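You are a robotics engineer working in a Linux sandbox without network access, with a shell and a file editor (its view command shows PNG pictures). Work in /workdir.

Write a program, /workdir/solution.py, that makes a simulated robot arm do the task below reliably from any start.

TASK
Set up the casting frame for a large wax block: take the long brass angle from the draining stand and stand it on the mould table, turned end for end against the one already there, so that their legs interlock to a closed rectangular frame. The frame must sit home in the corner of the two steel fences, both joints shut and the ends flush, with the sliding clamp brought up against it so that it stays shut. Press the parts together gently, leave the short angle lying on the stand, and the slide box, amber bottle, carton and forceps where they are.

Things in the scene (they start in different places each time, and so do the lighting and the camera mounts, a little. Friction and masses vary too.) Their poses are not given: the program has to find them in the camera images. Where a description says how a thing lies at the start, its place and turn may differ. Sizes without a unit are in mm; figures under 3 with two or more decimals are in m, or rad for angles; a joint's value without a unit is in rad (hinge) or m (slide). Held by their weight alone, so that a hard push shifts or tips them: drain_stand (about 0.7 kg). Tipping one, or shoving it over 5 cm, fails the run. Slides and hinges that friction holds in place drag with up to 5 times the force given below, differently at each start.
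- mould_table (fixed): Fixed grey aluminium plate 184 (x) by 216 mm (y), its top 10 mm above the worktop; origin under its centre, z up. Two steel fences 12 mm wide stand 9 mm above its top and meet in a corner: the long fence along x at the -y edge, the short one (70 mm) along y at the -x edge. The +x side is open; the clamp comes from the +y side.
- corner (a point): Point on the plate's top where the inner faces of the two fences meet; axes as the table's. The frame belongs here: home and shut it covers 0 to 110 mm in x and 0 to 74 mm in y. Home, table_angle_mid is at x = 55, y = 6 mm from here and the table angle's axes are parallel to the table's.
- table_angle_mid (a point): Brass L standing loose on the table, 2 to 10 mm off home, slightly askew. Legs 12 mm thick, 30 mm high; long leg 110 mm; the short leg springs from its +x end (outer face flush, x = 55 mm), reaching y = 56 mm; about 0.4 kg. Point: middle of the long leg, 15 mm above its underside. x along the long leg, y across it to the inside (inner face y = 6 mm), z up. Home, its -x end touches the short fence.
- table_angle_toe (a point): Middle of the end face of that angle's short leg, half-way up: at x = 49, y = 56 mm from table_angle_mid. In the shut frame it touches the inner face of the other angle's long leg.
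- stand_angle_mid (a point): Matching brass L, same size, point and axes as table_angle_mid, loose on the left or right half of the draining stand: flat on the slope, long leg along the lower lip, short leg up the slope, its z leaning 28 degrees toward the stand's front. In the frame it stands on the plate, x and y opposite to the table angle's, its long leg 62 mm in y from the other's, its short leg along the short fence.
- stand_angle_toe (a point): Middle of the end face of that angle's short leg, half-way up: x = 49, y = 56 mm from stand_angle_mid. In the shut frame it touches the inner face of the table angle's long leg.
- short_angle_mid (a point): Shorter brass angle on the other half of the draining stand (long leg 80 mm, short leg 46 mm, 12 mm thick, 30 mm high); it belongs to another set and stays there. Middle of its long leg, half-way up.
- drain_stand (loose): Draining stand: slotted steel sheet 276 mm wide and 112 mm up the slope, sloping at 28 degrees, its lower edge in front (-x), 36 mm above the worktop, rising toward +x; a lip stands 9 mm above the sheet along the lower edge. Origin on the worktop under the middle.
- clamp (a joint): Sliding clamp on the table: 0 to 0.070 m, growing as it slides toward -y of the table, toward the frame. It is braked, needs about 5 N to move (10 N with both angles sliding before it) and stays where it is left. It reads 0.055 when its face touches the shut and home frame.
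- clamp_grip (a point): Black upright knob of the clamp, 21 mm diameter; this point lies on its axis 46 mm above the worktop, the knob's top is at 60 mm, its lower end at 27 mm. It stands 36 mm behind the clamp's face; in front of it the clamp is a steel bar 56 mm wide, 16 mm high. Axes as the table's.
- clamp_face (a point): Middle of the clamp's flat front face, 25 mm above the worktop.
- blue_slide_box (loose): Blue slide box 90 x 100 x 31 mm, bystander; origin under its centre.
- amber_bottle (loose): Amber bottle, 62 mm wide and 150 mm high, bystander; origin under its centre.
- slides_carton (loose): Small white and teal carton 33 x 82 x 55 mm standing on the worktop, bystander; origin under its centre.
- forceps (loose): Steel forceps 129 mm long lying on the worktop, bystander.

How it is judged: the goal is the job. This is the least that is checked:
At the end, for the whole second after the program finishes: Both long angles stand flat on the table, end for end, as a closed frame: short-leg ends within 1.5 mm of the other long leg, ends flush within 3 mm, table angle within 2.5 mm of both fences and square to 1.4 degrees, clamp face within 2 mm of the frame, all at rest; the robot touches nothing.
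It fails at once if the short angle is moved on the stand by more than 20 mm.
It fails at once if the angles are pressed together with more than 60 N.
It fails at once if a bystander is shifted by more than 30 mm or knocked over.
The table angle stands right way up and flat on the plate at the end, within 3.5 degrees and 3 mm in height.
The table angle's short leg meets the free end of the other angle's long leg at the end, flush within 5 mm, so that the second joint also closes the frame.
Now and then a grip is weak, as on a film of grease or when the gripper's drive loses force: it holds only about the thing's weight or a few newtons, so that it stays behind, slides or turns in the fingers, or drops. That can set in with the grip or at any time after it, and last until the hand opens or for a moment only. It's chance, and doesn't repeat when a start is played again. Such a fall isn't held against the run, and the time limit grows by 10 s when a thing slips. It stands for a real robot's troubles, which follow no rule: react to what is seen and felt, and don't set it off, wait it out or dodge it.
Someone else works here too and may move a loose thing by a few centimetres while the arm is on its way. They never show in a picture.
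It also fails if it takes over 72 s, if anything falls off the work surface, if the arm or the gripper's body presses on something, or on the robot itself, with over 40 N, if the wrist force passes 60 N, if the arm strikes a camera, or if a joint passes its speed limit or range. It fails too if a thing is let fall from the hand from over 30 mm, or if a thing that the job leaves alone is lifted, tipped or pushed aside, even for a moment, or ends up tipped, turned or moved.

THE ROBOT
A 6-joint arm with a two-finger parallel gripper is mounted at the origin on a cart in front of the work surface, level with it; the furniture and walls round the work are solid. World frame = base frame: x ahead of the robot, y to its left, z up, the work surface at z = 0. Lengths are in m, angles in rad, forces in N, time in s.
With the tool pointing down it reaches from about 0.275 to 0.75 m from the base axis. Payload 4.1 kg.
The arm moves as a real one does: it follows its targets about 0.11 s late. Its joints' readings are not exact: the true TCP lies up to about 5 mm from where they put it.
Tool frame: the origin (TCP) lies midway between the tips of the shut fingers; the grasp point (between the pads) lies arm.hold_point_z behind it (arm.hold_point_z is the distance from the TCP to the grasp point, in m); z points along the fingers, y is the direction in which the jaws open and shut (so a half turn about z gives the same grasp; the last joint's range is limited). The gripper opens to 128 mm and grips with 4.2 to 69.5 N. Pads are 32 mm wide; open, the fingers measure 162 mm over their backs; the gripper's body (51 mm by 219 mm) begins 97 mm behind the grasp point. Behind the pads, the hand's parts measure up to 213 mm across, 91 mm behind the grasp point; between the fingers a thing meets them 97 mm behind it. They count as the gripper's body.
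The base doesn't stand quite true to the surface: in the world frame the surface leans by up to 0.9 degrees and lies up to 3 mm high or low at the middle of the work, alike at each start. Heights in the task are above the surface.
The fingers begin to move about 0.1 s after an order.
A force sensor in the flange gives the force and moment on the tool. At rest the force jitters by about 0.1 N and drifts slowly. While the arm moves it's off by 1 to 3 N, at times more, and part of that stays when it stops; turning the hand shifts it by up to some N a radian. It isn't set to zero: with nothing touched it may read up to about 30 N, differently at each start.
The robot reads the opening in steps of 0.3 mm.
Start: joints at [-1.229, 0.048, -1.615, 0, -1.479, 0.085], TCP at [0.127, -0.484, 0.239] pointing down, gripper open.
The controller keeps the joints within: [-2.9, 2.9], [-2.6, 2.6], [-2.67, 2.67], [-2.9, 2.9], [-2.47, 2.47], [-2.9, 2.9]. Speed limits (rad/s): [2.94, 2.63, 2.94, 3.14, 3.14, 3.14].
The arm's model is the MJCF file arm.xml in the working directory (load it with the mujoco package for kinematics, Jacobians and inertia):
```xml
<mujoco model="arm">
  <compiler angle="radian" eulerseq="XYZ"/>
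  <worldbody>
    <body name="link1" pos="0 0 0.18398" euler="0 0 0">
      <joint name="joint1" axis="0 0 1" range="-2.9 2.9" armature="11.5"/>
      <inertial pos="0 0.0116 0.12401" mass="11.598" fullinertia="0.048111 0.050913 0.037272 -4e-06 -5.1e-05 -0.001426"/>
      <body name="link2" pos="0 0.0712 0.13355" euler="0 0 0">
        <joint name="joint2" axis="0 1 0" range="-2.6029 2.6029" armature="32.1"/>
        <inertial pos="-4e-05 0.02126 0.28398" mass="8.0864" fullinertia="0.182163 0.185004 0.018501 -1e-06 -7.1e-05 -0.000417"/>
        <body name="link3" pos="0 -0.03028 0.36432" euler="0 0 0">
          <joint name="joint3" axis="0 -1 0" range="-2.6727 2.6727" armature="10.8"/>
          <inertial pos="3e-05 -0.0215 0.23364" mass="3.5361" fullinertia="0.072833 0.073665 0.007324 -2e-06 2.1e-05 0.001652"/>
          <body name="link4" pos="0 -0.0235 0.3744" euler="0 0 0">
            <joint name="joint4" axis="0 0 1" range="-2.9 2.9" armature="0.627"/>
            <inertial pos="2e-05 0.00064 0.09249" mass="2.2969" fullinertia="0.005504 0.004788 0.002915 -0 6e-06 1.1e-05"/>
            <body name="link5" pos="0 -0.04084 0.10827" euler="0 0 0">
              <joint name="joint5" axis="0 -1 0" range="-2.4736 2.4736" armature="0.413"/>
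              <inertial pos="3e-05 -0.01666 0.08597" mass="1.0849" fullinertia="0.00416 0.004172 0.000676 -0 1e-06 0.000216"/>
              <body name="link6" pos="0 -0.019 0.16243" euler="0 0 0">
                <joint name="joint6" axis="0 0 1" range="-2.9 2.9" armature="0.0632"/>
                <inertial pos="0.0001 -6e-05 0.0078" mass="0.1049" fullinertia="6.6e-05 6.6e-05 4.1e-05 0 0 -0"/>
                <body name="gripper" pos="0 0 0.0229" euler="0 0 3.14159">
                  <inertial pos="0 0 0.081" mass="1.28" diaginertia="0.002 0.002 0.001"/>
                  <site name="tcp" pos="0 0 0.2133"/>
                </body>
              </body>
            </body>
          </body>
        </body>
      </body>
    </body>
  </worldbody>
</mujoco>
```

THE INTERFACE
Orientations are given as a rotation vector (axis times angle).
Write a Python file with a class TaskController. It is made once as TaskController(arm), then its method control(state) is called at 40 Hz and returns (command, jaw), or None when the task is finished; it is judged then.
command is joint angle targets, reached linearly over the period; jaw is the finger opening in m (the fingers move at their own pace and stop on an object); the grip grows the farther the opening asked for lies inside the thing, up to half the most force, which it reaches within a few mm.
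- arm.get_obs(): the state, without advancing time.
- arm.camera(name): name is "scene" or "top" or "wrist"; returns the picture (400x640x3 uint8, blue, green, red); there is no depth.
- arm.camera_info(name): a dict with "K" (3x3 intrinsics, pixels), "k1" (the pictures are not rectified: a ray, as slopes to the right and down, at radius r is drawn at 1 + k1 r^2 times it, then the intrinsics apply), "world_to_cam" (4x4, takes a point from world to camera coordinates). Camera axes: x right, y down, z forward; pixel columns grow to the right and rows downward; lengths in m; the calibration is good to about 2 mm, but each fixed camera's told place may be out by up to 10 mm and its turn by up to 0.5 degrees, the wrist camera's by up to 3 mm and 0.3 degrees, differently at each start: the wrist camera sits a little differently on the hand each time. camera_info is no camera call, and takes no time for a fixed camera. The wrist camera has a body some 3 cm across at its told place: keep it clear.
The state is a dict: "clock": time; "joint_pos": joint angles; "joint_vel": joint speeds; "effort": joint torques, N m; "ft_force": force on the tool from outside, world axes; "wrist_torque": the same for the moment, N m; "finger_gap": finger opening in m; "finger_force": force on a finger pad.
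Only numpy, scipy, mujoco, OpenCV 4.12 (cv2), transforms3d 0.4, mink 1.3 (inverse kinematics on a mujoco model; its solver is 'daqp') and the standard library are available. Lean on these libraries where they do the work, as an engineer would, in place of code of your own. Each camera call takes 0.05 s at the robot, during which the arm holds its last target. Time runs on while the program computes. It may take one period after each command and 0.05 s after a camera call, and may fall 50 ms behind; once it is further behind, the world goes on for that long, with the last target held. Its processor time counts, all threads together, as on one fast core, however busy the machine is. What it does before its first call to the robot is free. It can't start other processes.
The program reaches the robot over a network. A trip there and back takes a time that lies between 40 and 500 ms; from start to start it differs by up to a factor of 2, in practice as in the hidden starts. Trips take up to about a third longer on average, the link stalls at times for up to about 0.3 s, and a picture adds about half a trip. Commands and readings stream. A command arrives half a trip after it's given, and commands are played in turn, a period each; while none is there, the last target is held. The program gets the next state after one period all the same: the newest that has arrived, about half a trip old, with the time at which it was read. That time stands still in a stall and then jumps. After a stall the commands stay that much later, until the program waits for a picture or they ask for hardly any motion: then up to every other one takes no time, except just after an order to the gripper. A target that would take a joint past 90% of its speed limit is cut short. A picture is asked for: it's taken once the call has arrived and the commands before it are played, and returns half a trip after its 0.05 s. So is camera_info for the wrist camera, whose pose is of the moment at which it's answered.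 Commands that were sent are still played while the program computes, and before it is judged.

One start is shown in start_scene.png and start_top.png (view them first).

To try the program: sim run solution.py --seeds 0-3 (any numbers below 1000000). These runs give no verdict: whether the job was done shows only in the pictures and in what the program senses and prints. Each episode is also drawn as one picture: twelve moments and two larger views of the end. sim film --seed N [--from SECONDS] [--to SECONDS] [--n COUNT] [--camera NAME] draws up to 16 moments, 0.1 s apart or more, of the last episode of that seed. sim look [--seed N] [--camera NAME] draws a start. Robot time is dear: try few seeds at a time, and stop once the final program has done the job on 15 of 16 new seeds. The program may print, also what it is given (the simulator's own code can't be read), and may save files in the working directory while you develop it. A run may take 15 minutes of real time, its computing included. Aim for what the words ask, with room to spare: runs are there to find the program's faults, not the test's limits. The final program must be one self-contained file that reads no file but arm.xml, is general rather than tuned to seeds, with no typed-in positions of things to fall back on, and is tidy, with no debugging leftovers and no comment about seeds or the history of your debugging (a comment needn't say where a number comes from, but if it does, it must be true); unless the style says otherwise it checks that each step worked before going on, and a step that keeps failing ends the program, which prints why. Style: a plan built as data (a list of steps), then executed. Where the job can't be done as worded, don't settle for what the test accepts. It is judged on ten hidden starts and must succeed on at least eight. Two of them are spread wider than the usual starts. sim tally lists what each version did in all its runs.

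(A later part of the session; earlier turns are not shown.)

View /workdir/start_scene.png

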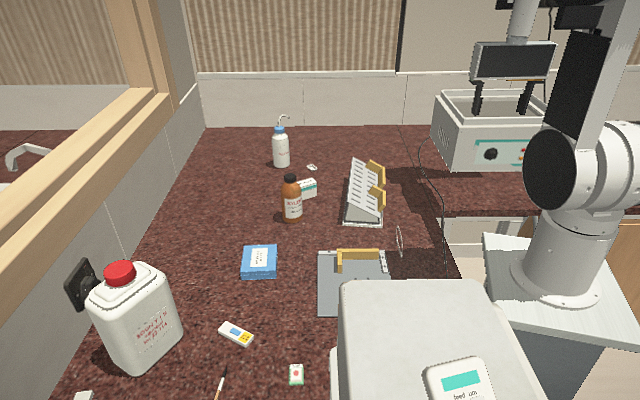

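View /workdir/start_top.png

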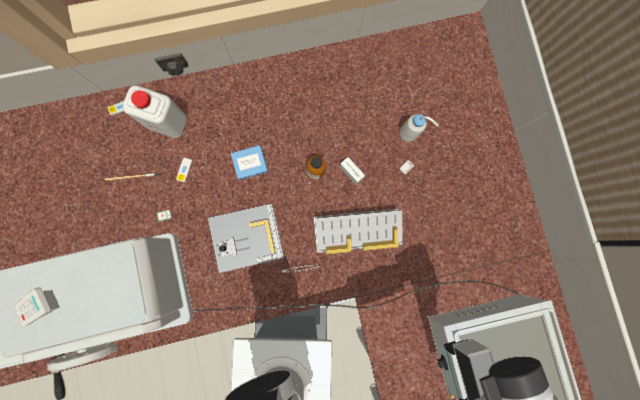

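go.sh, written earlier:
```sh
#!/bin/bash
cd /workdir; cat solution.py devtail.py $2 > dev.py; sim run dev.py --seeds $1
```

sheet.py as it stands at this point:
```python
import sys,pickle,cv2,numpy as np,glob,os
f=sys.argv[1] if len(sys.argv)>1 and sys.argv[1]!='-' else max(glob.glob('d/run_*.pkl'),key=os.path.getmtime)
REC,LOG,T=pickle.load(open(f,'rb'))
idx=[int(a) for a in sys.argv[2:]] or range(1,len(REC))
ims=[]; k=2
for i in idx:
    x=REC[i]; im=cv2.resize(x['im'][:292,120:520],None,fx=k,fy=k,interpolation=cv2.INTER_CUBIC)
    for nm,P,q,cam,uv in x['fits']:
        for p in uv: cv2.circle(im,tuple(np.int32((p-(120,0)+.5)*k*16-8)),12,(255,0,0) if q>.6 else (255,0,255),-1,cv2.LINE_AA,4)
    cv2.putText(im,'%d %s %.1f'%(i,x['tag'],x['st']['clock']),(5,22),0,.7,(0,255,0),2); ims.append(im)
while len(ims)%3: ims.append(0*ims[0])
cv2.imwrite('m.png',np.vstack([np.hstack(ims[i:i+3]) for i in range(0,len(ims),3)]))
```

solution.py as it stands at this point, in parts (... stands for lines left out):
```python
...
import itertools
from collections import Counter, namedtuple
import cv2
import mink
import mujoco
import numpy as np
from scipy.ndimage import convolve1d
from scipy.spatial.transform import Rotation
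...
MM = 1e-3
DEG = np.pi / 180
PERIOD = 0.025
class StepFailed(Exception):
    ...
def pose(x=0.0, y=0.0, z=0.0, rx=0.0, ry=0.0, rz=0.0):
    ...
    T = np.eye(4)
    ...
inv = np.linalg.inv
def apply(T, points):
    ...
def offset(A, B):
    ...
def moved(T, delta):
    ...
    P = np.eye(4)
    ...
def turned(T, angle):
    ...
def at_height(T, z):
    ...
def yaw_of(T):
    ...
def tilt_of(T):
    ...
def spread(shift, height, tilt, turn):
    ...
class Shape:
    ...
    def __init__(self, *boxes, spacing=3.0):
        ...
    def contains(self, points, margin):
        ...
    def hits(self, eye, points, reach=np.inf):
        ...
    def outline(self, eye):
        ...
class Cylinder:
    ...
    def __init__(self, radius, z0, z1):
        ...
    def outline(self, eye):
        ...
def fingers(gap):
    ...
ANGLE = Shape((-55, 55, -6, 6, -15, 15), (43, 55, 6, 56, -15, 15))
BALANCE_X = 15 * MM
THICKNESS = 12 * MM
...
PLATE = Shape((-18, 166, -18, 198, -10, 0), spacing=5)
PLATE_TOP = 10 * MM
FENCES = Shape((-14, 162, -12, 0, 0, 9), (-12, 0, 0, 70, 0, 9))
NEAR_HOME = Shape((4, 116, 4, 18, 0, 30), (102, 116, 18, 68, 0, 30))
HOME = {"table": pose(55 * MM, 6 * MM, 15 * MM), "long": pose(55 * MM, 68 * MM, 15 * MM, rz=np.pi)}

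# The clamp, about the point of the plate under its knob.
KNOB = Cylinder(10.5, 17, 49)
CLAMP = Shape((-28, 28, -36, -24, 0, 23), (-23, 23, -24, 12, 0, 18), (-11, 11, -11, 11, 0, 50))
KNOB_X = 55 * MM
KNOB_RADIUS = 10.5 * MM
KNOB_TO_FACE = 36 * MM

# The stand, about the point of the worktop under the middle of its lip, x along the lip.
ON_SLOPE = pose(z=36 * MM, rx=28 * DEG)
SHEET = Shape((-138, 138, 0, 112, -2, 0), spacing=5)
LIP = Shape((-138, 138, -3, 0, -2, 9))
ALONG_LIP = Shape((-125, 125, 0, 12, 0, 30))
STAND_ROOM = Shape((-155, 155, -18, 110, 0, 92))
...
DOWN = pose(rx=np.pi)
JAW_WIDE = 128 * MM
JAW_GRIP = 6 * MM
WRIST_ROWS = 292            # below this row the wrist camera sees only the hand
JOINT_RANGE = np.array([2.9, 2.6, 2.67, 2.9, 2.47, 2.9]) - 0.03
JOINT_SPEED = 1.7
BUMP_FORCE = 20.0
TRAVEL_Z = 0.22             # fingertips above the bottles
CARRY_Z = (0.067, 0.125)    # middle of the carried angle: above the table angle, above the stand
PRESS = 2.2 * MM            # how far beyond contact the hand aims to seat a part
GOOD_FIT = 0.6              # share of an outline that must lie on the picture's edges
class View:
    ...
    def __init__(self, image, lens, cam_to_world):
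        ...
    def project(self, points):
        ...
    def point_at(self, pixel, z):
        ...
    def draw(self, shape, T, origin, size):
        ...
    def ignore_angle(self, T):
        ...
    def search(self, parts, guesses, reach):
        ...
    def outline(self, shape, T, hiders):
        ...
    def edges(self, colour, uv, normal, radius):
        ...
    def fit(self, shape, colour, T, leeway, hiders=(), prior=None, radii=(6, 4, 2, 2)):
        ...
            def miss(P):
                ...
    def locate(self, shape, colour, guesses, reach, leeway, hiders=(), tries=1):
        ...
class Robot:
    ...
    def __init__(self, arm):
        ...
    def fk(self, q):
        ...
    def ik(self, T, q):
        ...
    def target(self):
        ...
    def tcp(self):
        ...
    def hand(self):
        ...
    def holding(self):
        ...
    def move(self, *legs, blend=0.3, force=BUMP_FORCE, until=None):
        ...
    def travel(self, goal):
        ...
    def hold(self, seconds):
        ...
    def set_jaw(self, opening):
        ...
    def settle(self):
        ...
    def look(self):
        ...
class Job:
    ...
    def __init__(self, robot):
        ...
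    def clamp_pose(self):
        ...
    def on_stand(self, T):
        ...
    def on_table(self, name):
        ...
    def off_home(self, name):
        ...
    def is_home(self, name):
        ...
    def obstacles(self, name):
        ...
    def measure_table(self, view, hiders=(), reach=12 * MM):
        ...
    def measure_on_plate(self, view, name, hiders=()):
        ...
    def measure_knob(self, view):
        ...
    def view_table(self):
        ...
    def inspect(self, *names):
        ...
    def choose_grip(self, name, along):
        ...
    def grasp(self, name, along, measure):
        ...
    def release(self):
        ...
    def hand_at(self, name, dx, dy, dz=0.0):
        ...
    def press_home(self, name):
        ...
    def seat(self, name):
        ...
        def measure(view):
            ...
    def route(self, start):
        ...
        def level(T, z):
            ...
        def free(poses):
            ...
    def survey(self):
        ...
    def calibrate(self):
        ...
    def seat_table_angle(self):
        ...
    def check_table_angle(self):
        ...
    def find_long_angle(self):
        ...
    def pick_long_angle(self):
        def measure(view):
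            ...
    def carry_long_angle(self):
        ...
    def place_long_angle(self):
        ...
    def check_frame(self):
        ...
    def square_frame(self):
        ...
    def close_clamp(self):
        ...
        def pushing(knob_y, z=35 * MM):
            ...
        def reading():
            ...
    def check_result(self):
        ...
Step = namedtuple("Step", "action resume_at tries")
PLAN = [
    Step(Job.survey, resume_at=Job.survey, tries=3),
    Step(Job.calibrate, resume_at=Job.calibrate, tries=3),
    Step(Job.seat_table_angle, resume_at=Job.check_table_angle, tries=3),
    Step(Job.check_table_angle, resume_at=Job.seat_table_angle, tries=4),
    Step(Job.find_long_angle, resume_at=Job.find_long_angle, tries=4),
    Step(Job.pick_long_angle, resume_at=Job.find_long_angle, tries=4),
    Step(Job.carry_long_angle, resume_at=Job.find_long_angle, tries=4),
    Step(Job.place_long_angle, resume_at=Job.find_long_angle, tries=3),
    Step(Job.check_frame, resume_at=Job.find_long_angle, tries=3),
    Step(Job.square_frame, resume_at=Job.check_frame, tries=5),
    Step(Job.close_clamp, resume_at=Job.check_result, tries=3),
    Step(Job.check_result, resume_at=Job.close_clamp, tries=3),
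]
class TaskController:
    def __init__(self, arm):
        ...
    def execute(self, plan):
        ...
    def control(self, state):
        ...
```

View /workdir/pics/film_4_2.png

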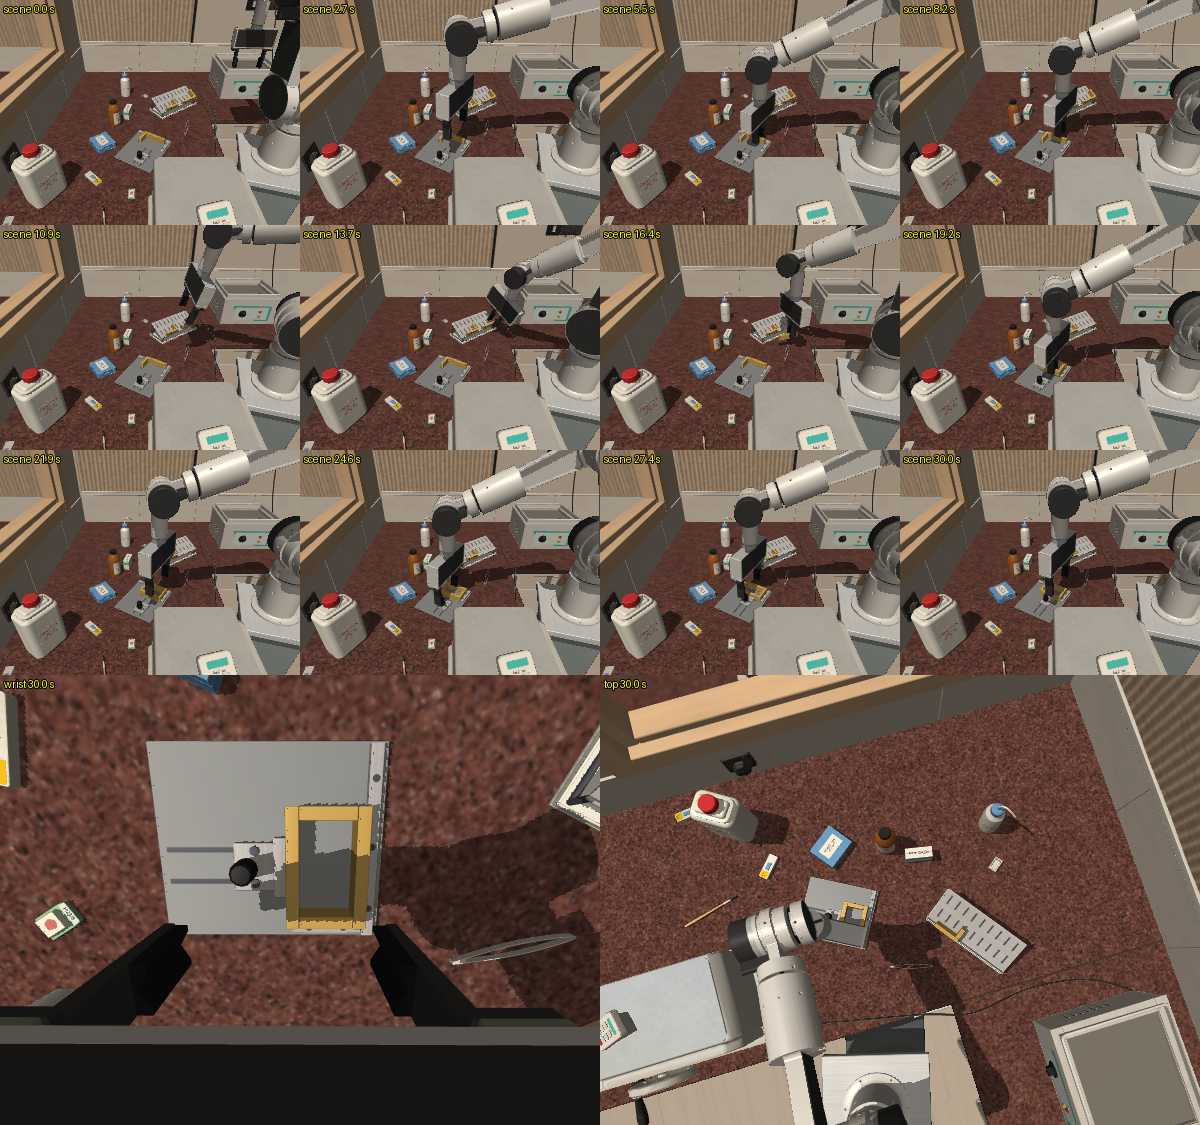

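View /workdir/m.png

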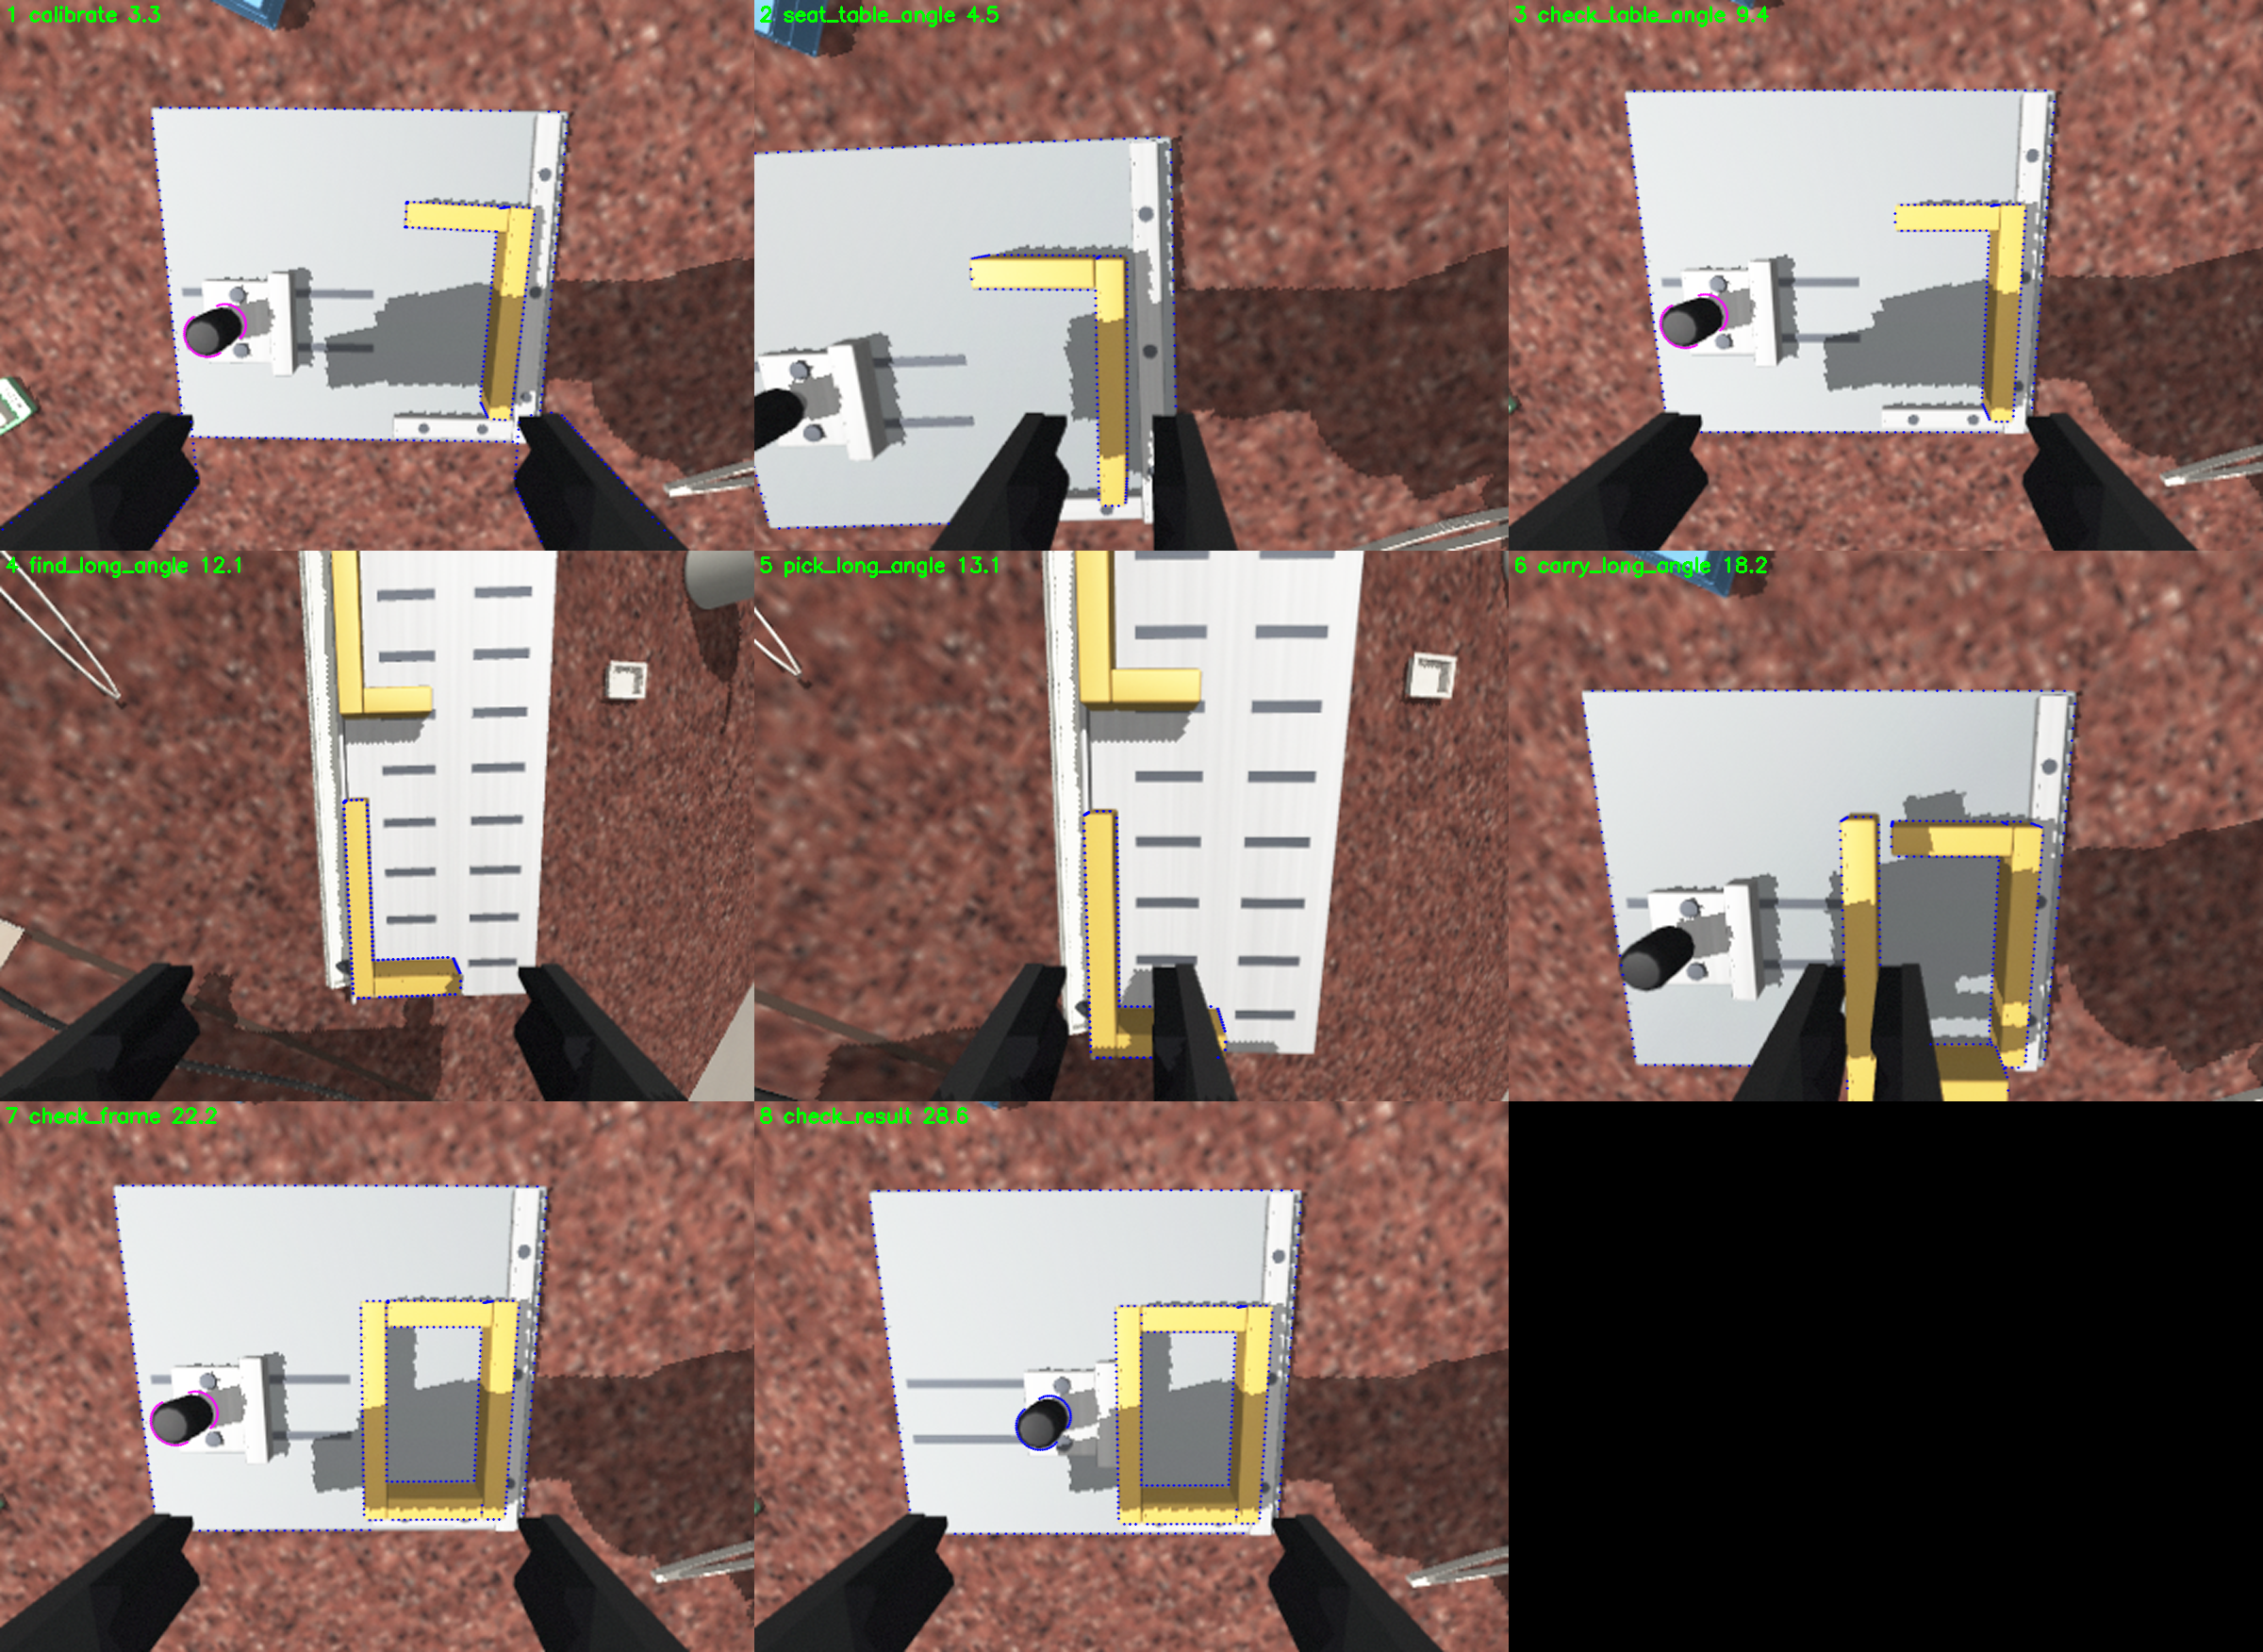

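```bash
cd /workdir; cat > t8.py <<'E'
from solution import *
import pickle,glob
REC,LOG,T=pickle.load(open(glob.glob('d/run_*.pkl')[0],'rb'))
D=[]
for x in REC:
    k=[f for f in x['fits'] if f[0]=='knob']
    if k: D.append((View(x['im'],x['lens'],k[0][3]),k[0][1],[f for f in x['fits'] if f[0]=='plate'][0][1]))
res=[]
for r0 in (7.5,8,8.5,9,9.5,10):
  for r1 in (9.5,10,10.5):
    for z0 in (14,17):
     for z1 in (46,48,50):
      K=Cylinder(10,0,1); K.rims=[(r*K.out+(0,0,z))*MM for r,z in((r0,z0),(r1,z1))]
      o=[]; s=0
      for v,P,Tb in D:
        Q,q=v.fit(K,'black',P,spread(3,.1,.01,.01),radii=(4,2,2)); p,uv,n=v.outline(K,Q,()); d,c=v.edges('black',uv,n,2); s+=np.mean(np.exp(-(d/.4)**2)*c); o.append((apply(inv(Tb),Q[:3,3])[:2]*1e3).round(1).tolist())
      res.append((round(s,2),r0,r1,z0,z1,o))
for x in sorted(res,reverse=True)[:8]: print(x)
E
python t8.py
cat > touch.py <<'E'

def touch(job):
    r=job.robot; r.jaw=.03
    P=lambda z: job.table@pose(.125,.11,z)@DOWN
    yield from r.move((P(.08),.2),(P(.006),.1)); yield from r.settle(); f0=r.state['ft_force']
    for z in (3,1.5,0,-1.5,-3):
        yield from r.move((P(z*MM),.01)); yield from r.settle()
        print('touch',z,'%.2f'%(apply(inv(job.table),r.tcp[:3,3])[2]*1e3),r.state['ft_force']-f0)
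        if (r.state['ft_force']-f0)[2]>6: break
    yield from r.move((P(.1),.1),force=np.inf)
PLAN.append(Step(touch,touch,1))
E
```

```text
(np.float64(3.38), 10, 10, 17, 46, [[54.8, 163.0], [54.8, 163.1], [54.6, 163.0], [54.5, 110.9]])
(np.float64(3.13), 9.5, 9.5, 17, 48, [[55.0, 162.7], [55.0, 162.6], [54.8, 162.6], [54.7, 110.7]])
(np.float64(3.09), 9.5, 10, 17, 46, [[55.0, 162.8], [55.0, 162.9], [54.7, 162.8], [54.7, 110.7]])
(np.float64(2.98), 9, 10, 17, 48, [[55.3, 162.1], [55.3, 162.1], [55.1, 162.0], [55.2, 110.3]])
(np.float64(2.96), 9.5, 9.5, 14, 46, [[54.5, 163.5], [54.5, 163.6], [54.4, 163.5], [54.3, 111.2]])
(np.float64(2.94), 10, 9.5, 17, 46, [[54.6, 163.3], [54.6, 163.4], [54.4, 163.3], [54.2, 111.1]])
(np.float64(2.93), 9, 10, 14, 46, [[54.9, 163.0], [54.9, 163.1], [54.7, 163.0], [54.7, 110.8]])
(np.float64(2.83), 9.5, 10.5, 17, 46, [[55.0, 162.5], [55.0, 162.5], [54.8, 162.4], [54.9, 110.5]])
```

```bash
cd /workdir; sed -i 's/KNOB = Cylinder(10.5, 17, 49)/KNOB = Cylinder(10, 17, 47)     # its outline, which the rounded top makes a little smaller/' solution.py; ./go.sh 3-6 touch.py
```

```text
seed 3: ran (37.98 s, 0.42 s of it while the program computed)
  peaks (forces smoothed over 0.04 s; joint_speed as a share of its limit): {'wrist_N': 19.72, 'joint_speed': 0.55}
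  printed:
      first trip 0.03
      [3.1] calibrate fingers [ 0.63 -0.95 -3.41 -0.02] table [467.98   7.12   8.05  -0.42   0.24   2.22] A [59.14  9.4  -1.4 ] knob 156.9 f0.69 p0.99 k0.98 a0.98
      [9.0] check_table_angle A [55.14  6.2   0.31] p0.97 k1.00 a0.98
      [11.3] find_long_angle B [ 572.07 -245.33   49.72   27.13   -1.15 -123.95] a1.00 a1.00
      [13.9] pick_long_angle B [ 573.23 -245.49   50.91   27.44   -1.64 -124.02] a0.95 a0.95
      [16.8] carry_long_angle inhand [15.23  0.09  3.26  0.06 -0.61  0.02] p0.97 a0.95 a0.87
      [20.7] check_frame A [55.11  5.8   0.13] B [56.19 68.06  0.16] knob 157.0 p0.98 k1.00 a0.95 a0.94
    25.1 s, square_frame: the long angle was [1.4 0.2] mm off home
      [26.3] check_frame A [55.26  5.78  0.28] B [55.28 68.01  0.05] knob 157.0 p0.99 k1.00 a0.95 a0.98
    clamp [110.01 106.44 113.57 109.74] 11.901767888503134 18.48974595332001
      [32.4] check_result A [55.41  5.68  0.21] B [55.44 67.93  0.02] knob 110.4 p0.99 k1.00 a0.96 a0.95
    touch 3 3.37 [-3.84  1.02 16.19]
    36.6 s: the frame is home, shut and clamped.
      log /workdir/d/run_224656486.pkl
seed 4: ran (33.97 s, 1.1 s of it while the program computed)
  peaks (forces smoothed over 0.04 s; joint_speed as a share of its limit): {'wrist_N': 12.44, 'joint_speed': 0.57}
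  printed:
      first trip 0.03
      [3.3] calibrate fingers [ 1.04 -0.79 -0.35 -0.12] table [468.13  53.67   6.91  -0.46   0.06 -14.92] A [62.46  9.11 -1.37] knob 155.3 f0.72 p1.00 k1.00 a0.84
      [9.2] check_table_angle A [55.41  5.91  0.23] p1.00 k1.00 a0.98
      [12.2] find_long_angle B [ 446.37 -282.96   49.6    27.76   -0.8  -107.99] a1.00 a1.00
      [14.9] pick_long_angle B [ 448.93 -284.81   54.13   27.27   -1.93 -108.31] a0.96 a0.97
      [17.6] carry_long_angle inhand [15.   0.   1.5  0.   0.   0. ] a0.96 a0.97
    17.6 s, carry_long_angle: the hand met something on its way
      [20.0] find_long_angle B [ 371.16 -273.44   23.34  -26.04  -10.11   74.18] a0.99 a0.59 a0.55 a0.56 a0.55 a0.72 a0.57
      [21.3] pick_long_angle B [ 371.16 -273.44   23.34  -26.04  -10.11   74.18] a0.34 a0.15
    21.3 s, pick_long_angle: the long angle is no longer under the hand
      [23.1] find_long_angle B [ 368.78 -272.47   30.07   38.51   -5.79 -103.29] a0.98 a0.58 a0.55 a0.58 a0.66 a0.38 a0.58
      [25.8] pick_long_angle B [ 359.65 -265.57   31.06   54.93   -3.55 -105.33] a0.41 a0.71
    25.8 s, pick_long_angle: the arm can't reach [ 0.33 -0.27  0.05] as needed
      [28.7] find_long_angle B [ 368.1  -272.74   32.03   40.29   -7.13 -103.37] a1.00 a0.56 a0.62 a0.60 a0.66 a0.56 a0.36
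      [28.7] pick_long_angle B [ 368.1  -272.74   32.03   40.29   -7.13 -103.37] a1.00 a0.56 a0.62 a0.60 a0.66 a0.56 a0.36
    28.7 s, pick_long_angle: the arm can't reach [ 0.34 -0.28  0.06] as needed
      [29.8] find_long_angle B [ 369.13 -272.36   34.27   37.84   -6.49 -103.28] a1.00 a0.56 a0.55 a0.60 a0.65 a0.37 a0.56
      [32.6] pick_long_angle B [ 357.31 -264.11   35.79   53.55   -3.81 -105.43] a0.29 a0.74
    32.6 s, pick_long_angle: the arm can't reach [ 0.33 -0.27  0.06] as needed
    Giving up: pick_long_angle failed 4 times.
      log /workdir/d/run_224656322.pkl
seed 5: stopped at 16.26 s: the force at the wrist passed 60 N (16.26 s, 0.2 s of it while the program computed)
  peaks (forces smoothed over 0.04 s; joint_speed as a share of its limit): {'wrist_N': 65.73, 'joint_speed': 0.57}
  printed:
      first trip 0.03
      [3.4] calibrate fingers [ 2.67 -0.3  -1.2   0.04] table [434.94  93.64   7.06  -0.37  -0.01  -8.07] A [58.92  9.24 -1.87] knob 165.4 f0.72 p1.00 k1.00 a1.00
      [9.5] check_table_angle A [55.45  5.79  0.25] p1.00 k1.00 a0.98
      [12.7] find_long_angle B [ 429.63 -261.6    48.85   27.92   -1.24 -100.95] a1.00 a1.00
      [15.4] pick_long_angle B [ 429.66 -262.01   50.11   26.92   -2.16 -101.15] a0.95 a0.97
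      [16.2] carry_long_angle inhand [15.   0.   1.5  0.   0.   0. ] a0.95 a0.97
    16.2 s, carry_long_angle: the hand met something on its way
      [16.2] find_long_angle B [ 429.66 -262.01   50.11   26.92   -2.16 -101.15] a0.95 a0.97
seed 6: ran (45.73 s, 0.51 s of it while the program computed)
  peaks (forces smoothed over 0.04 s; joint_speed as a share of its limit): {'wrist_N': 24.5, 'joint_speed': 0.56}
  printed:
      first trip 0.03
      [3.1] calibrate fingers [ 0.48 -0.09 -4.52 -0.1 ] table [505.16 -36.85   9.46  -0.23  -0.01  -4.86] A [65.55 10.19 -0.69] knob 157.8 f0.73 p1.00 k1.00 a0.98
      [9.0] check_table_angle A [55.24  5.86  0.19] p1.00 k1.00 a1.00
      [12.0] find_long_angle B [ 471.92 -362.78   49.76   27.16   -1.16 -105.82] a0.98 a0.98
      [14.8] pick_long_angle B [ 472.76 -364.71   55.35   27.     -2.09 -106.3 ] a0.93 a0.95
      [18.2] carry_long_angle inhand [18.06  0.27 -0.97  0.23  0.15  0.19] p0.98 a0.95 a0.57
      [22.1] check_frame A [55.19  5.91  0.15] B [54.96 68.26  0.07] knob 157.8 p1.00 k1.00 a0.99 a1.00
    clamp [110.26 106.04 114.48 109.53] 12.408269625672695 17.660915524319638
    clamp [110.26 104.54 109.53 108.71] 12.408269625672695 20.845942180509397
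    clamp [110.26 103.04 108.71 106.48] 12.408269625672695 14.645711968279588
    clamp [110.26 101.54 106.48 104.89] 12.408269625672695 13.98477127533046
    clamp [110.26 100.04 104.89 103.33] 12.408269625672695 13.250509385300273
      [30.8] check_result A [54.17  5.82 -0.03] B [54.15 68.17 -0.12] knob 103.6 p0.91 k1.00 a0.17 a0.53
    30.8 s, check_result: the table angle doesn't stand on the plate
    clamp [110.17 108.4  111.93 108.32] 0.2861809776198223 0.7026427056777713
    clamp [110.17 106.9  108.32 106.93] 0.2861809776198223 0.7077033227875908
    clamp [110.17 105.4  106.93 105.33] 0.2861809776198223 1.1399520809761476
    clamp [110.17 103.9  105.33 103.82] 0.2861809776198223 0.5681629558724541
    clamp [110.17 102.4  103.82 103.36] 0.2861809776198223 8.552913736652915
      [37.5] check_result A [54.71  6.06  0.07] B [54.57 68.41 -0.01] knob 103.2 p0.90 k1.00 a0.17 a0.53
    37.5 s, check_result: the table angle doesn't stand on the plate
    clamp [110.41 108.62 112.2  108.43] -0.38551930688601566 -0.40740364462650813
    clamp [110.41 107.12 108.43 107.1 ] -0.38551930688601566 0.03361081071214489
    clamp [110.41 105.62 107.1  105.46] -0.38551930688601566 -0.5602811778815324
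    clamp [110.41 104.12 105.46 104.05] -0.38551930688601566 -0.06107112940033499
    clamp [110.41 102.62 104.05 103.5 ] -0.38551930688601566 6.737717440305658
      [44.3] check_result A [52.02  5.14  0.02] B [51.94 67.49 -0.07] knob 103.3 p0.90 k1.00 a0.16 a0.53
    44.3 s, check_result: the table angle doesn't stand on the plate
    Giving up: check_result failed 3 times.
      log /workdir/d/run_224656591.pkl
seed 3 drawn, picture: /workdir/pics/film_8_3.png
seed 4 drawn, picture: /workdir/pics/film_8_4.png
seed 5 drawn, picture: /workdir/pics/film_8_5.png
seed 6 drawn, picture: /workdir/pics/film_8_6.png
4 run
```

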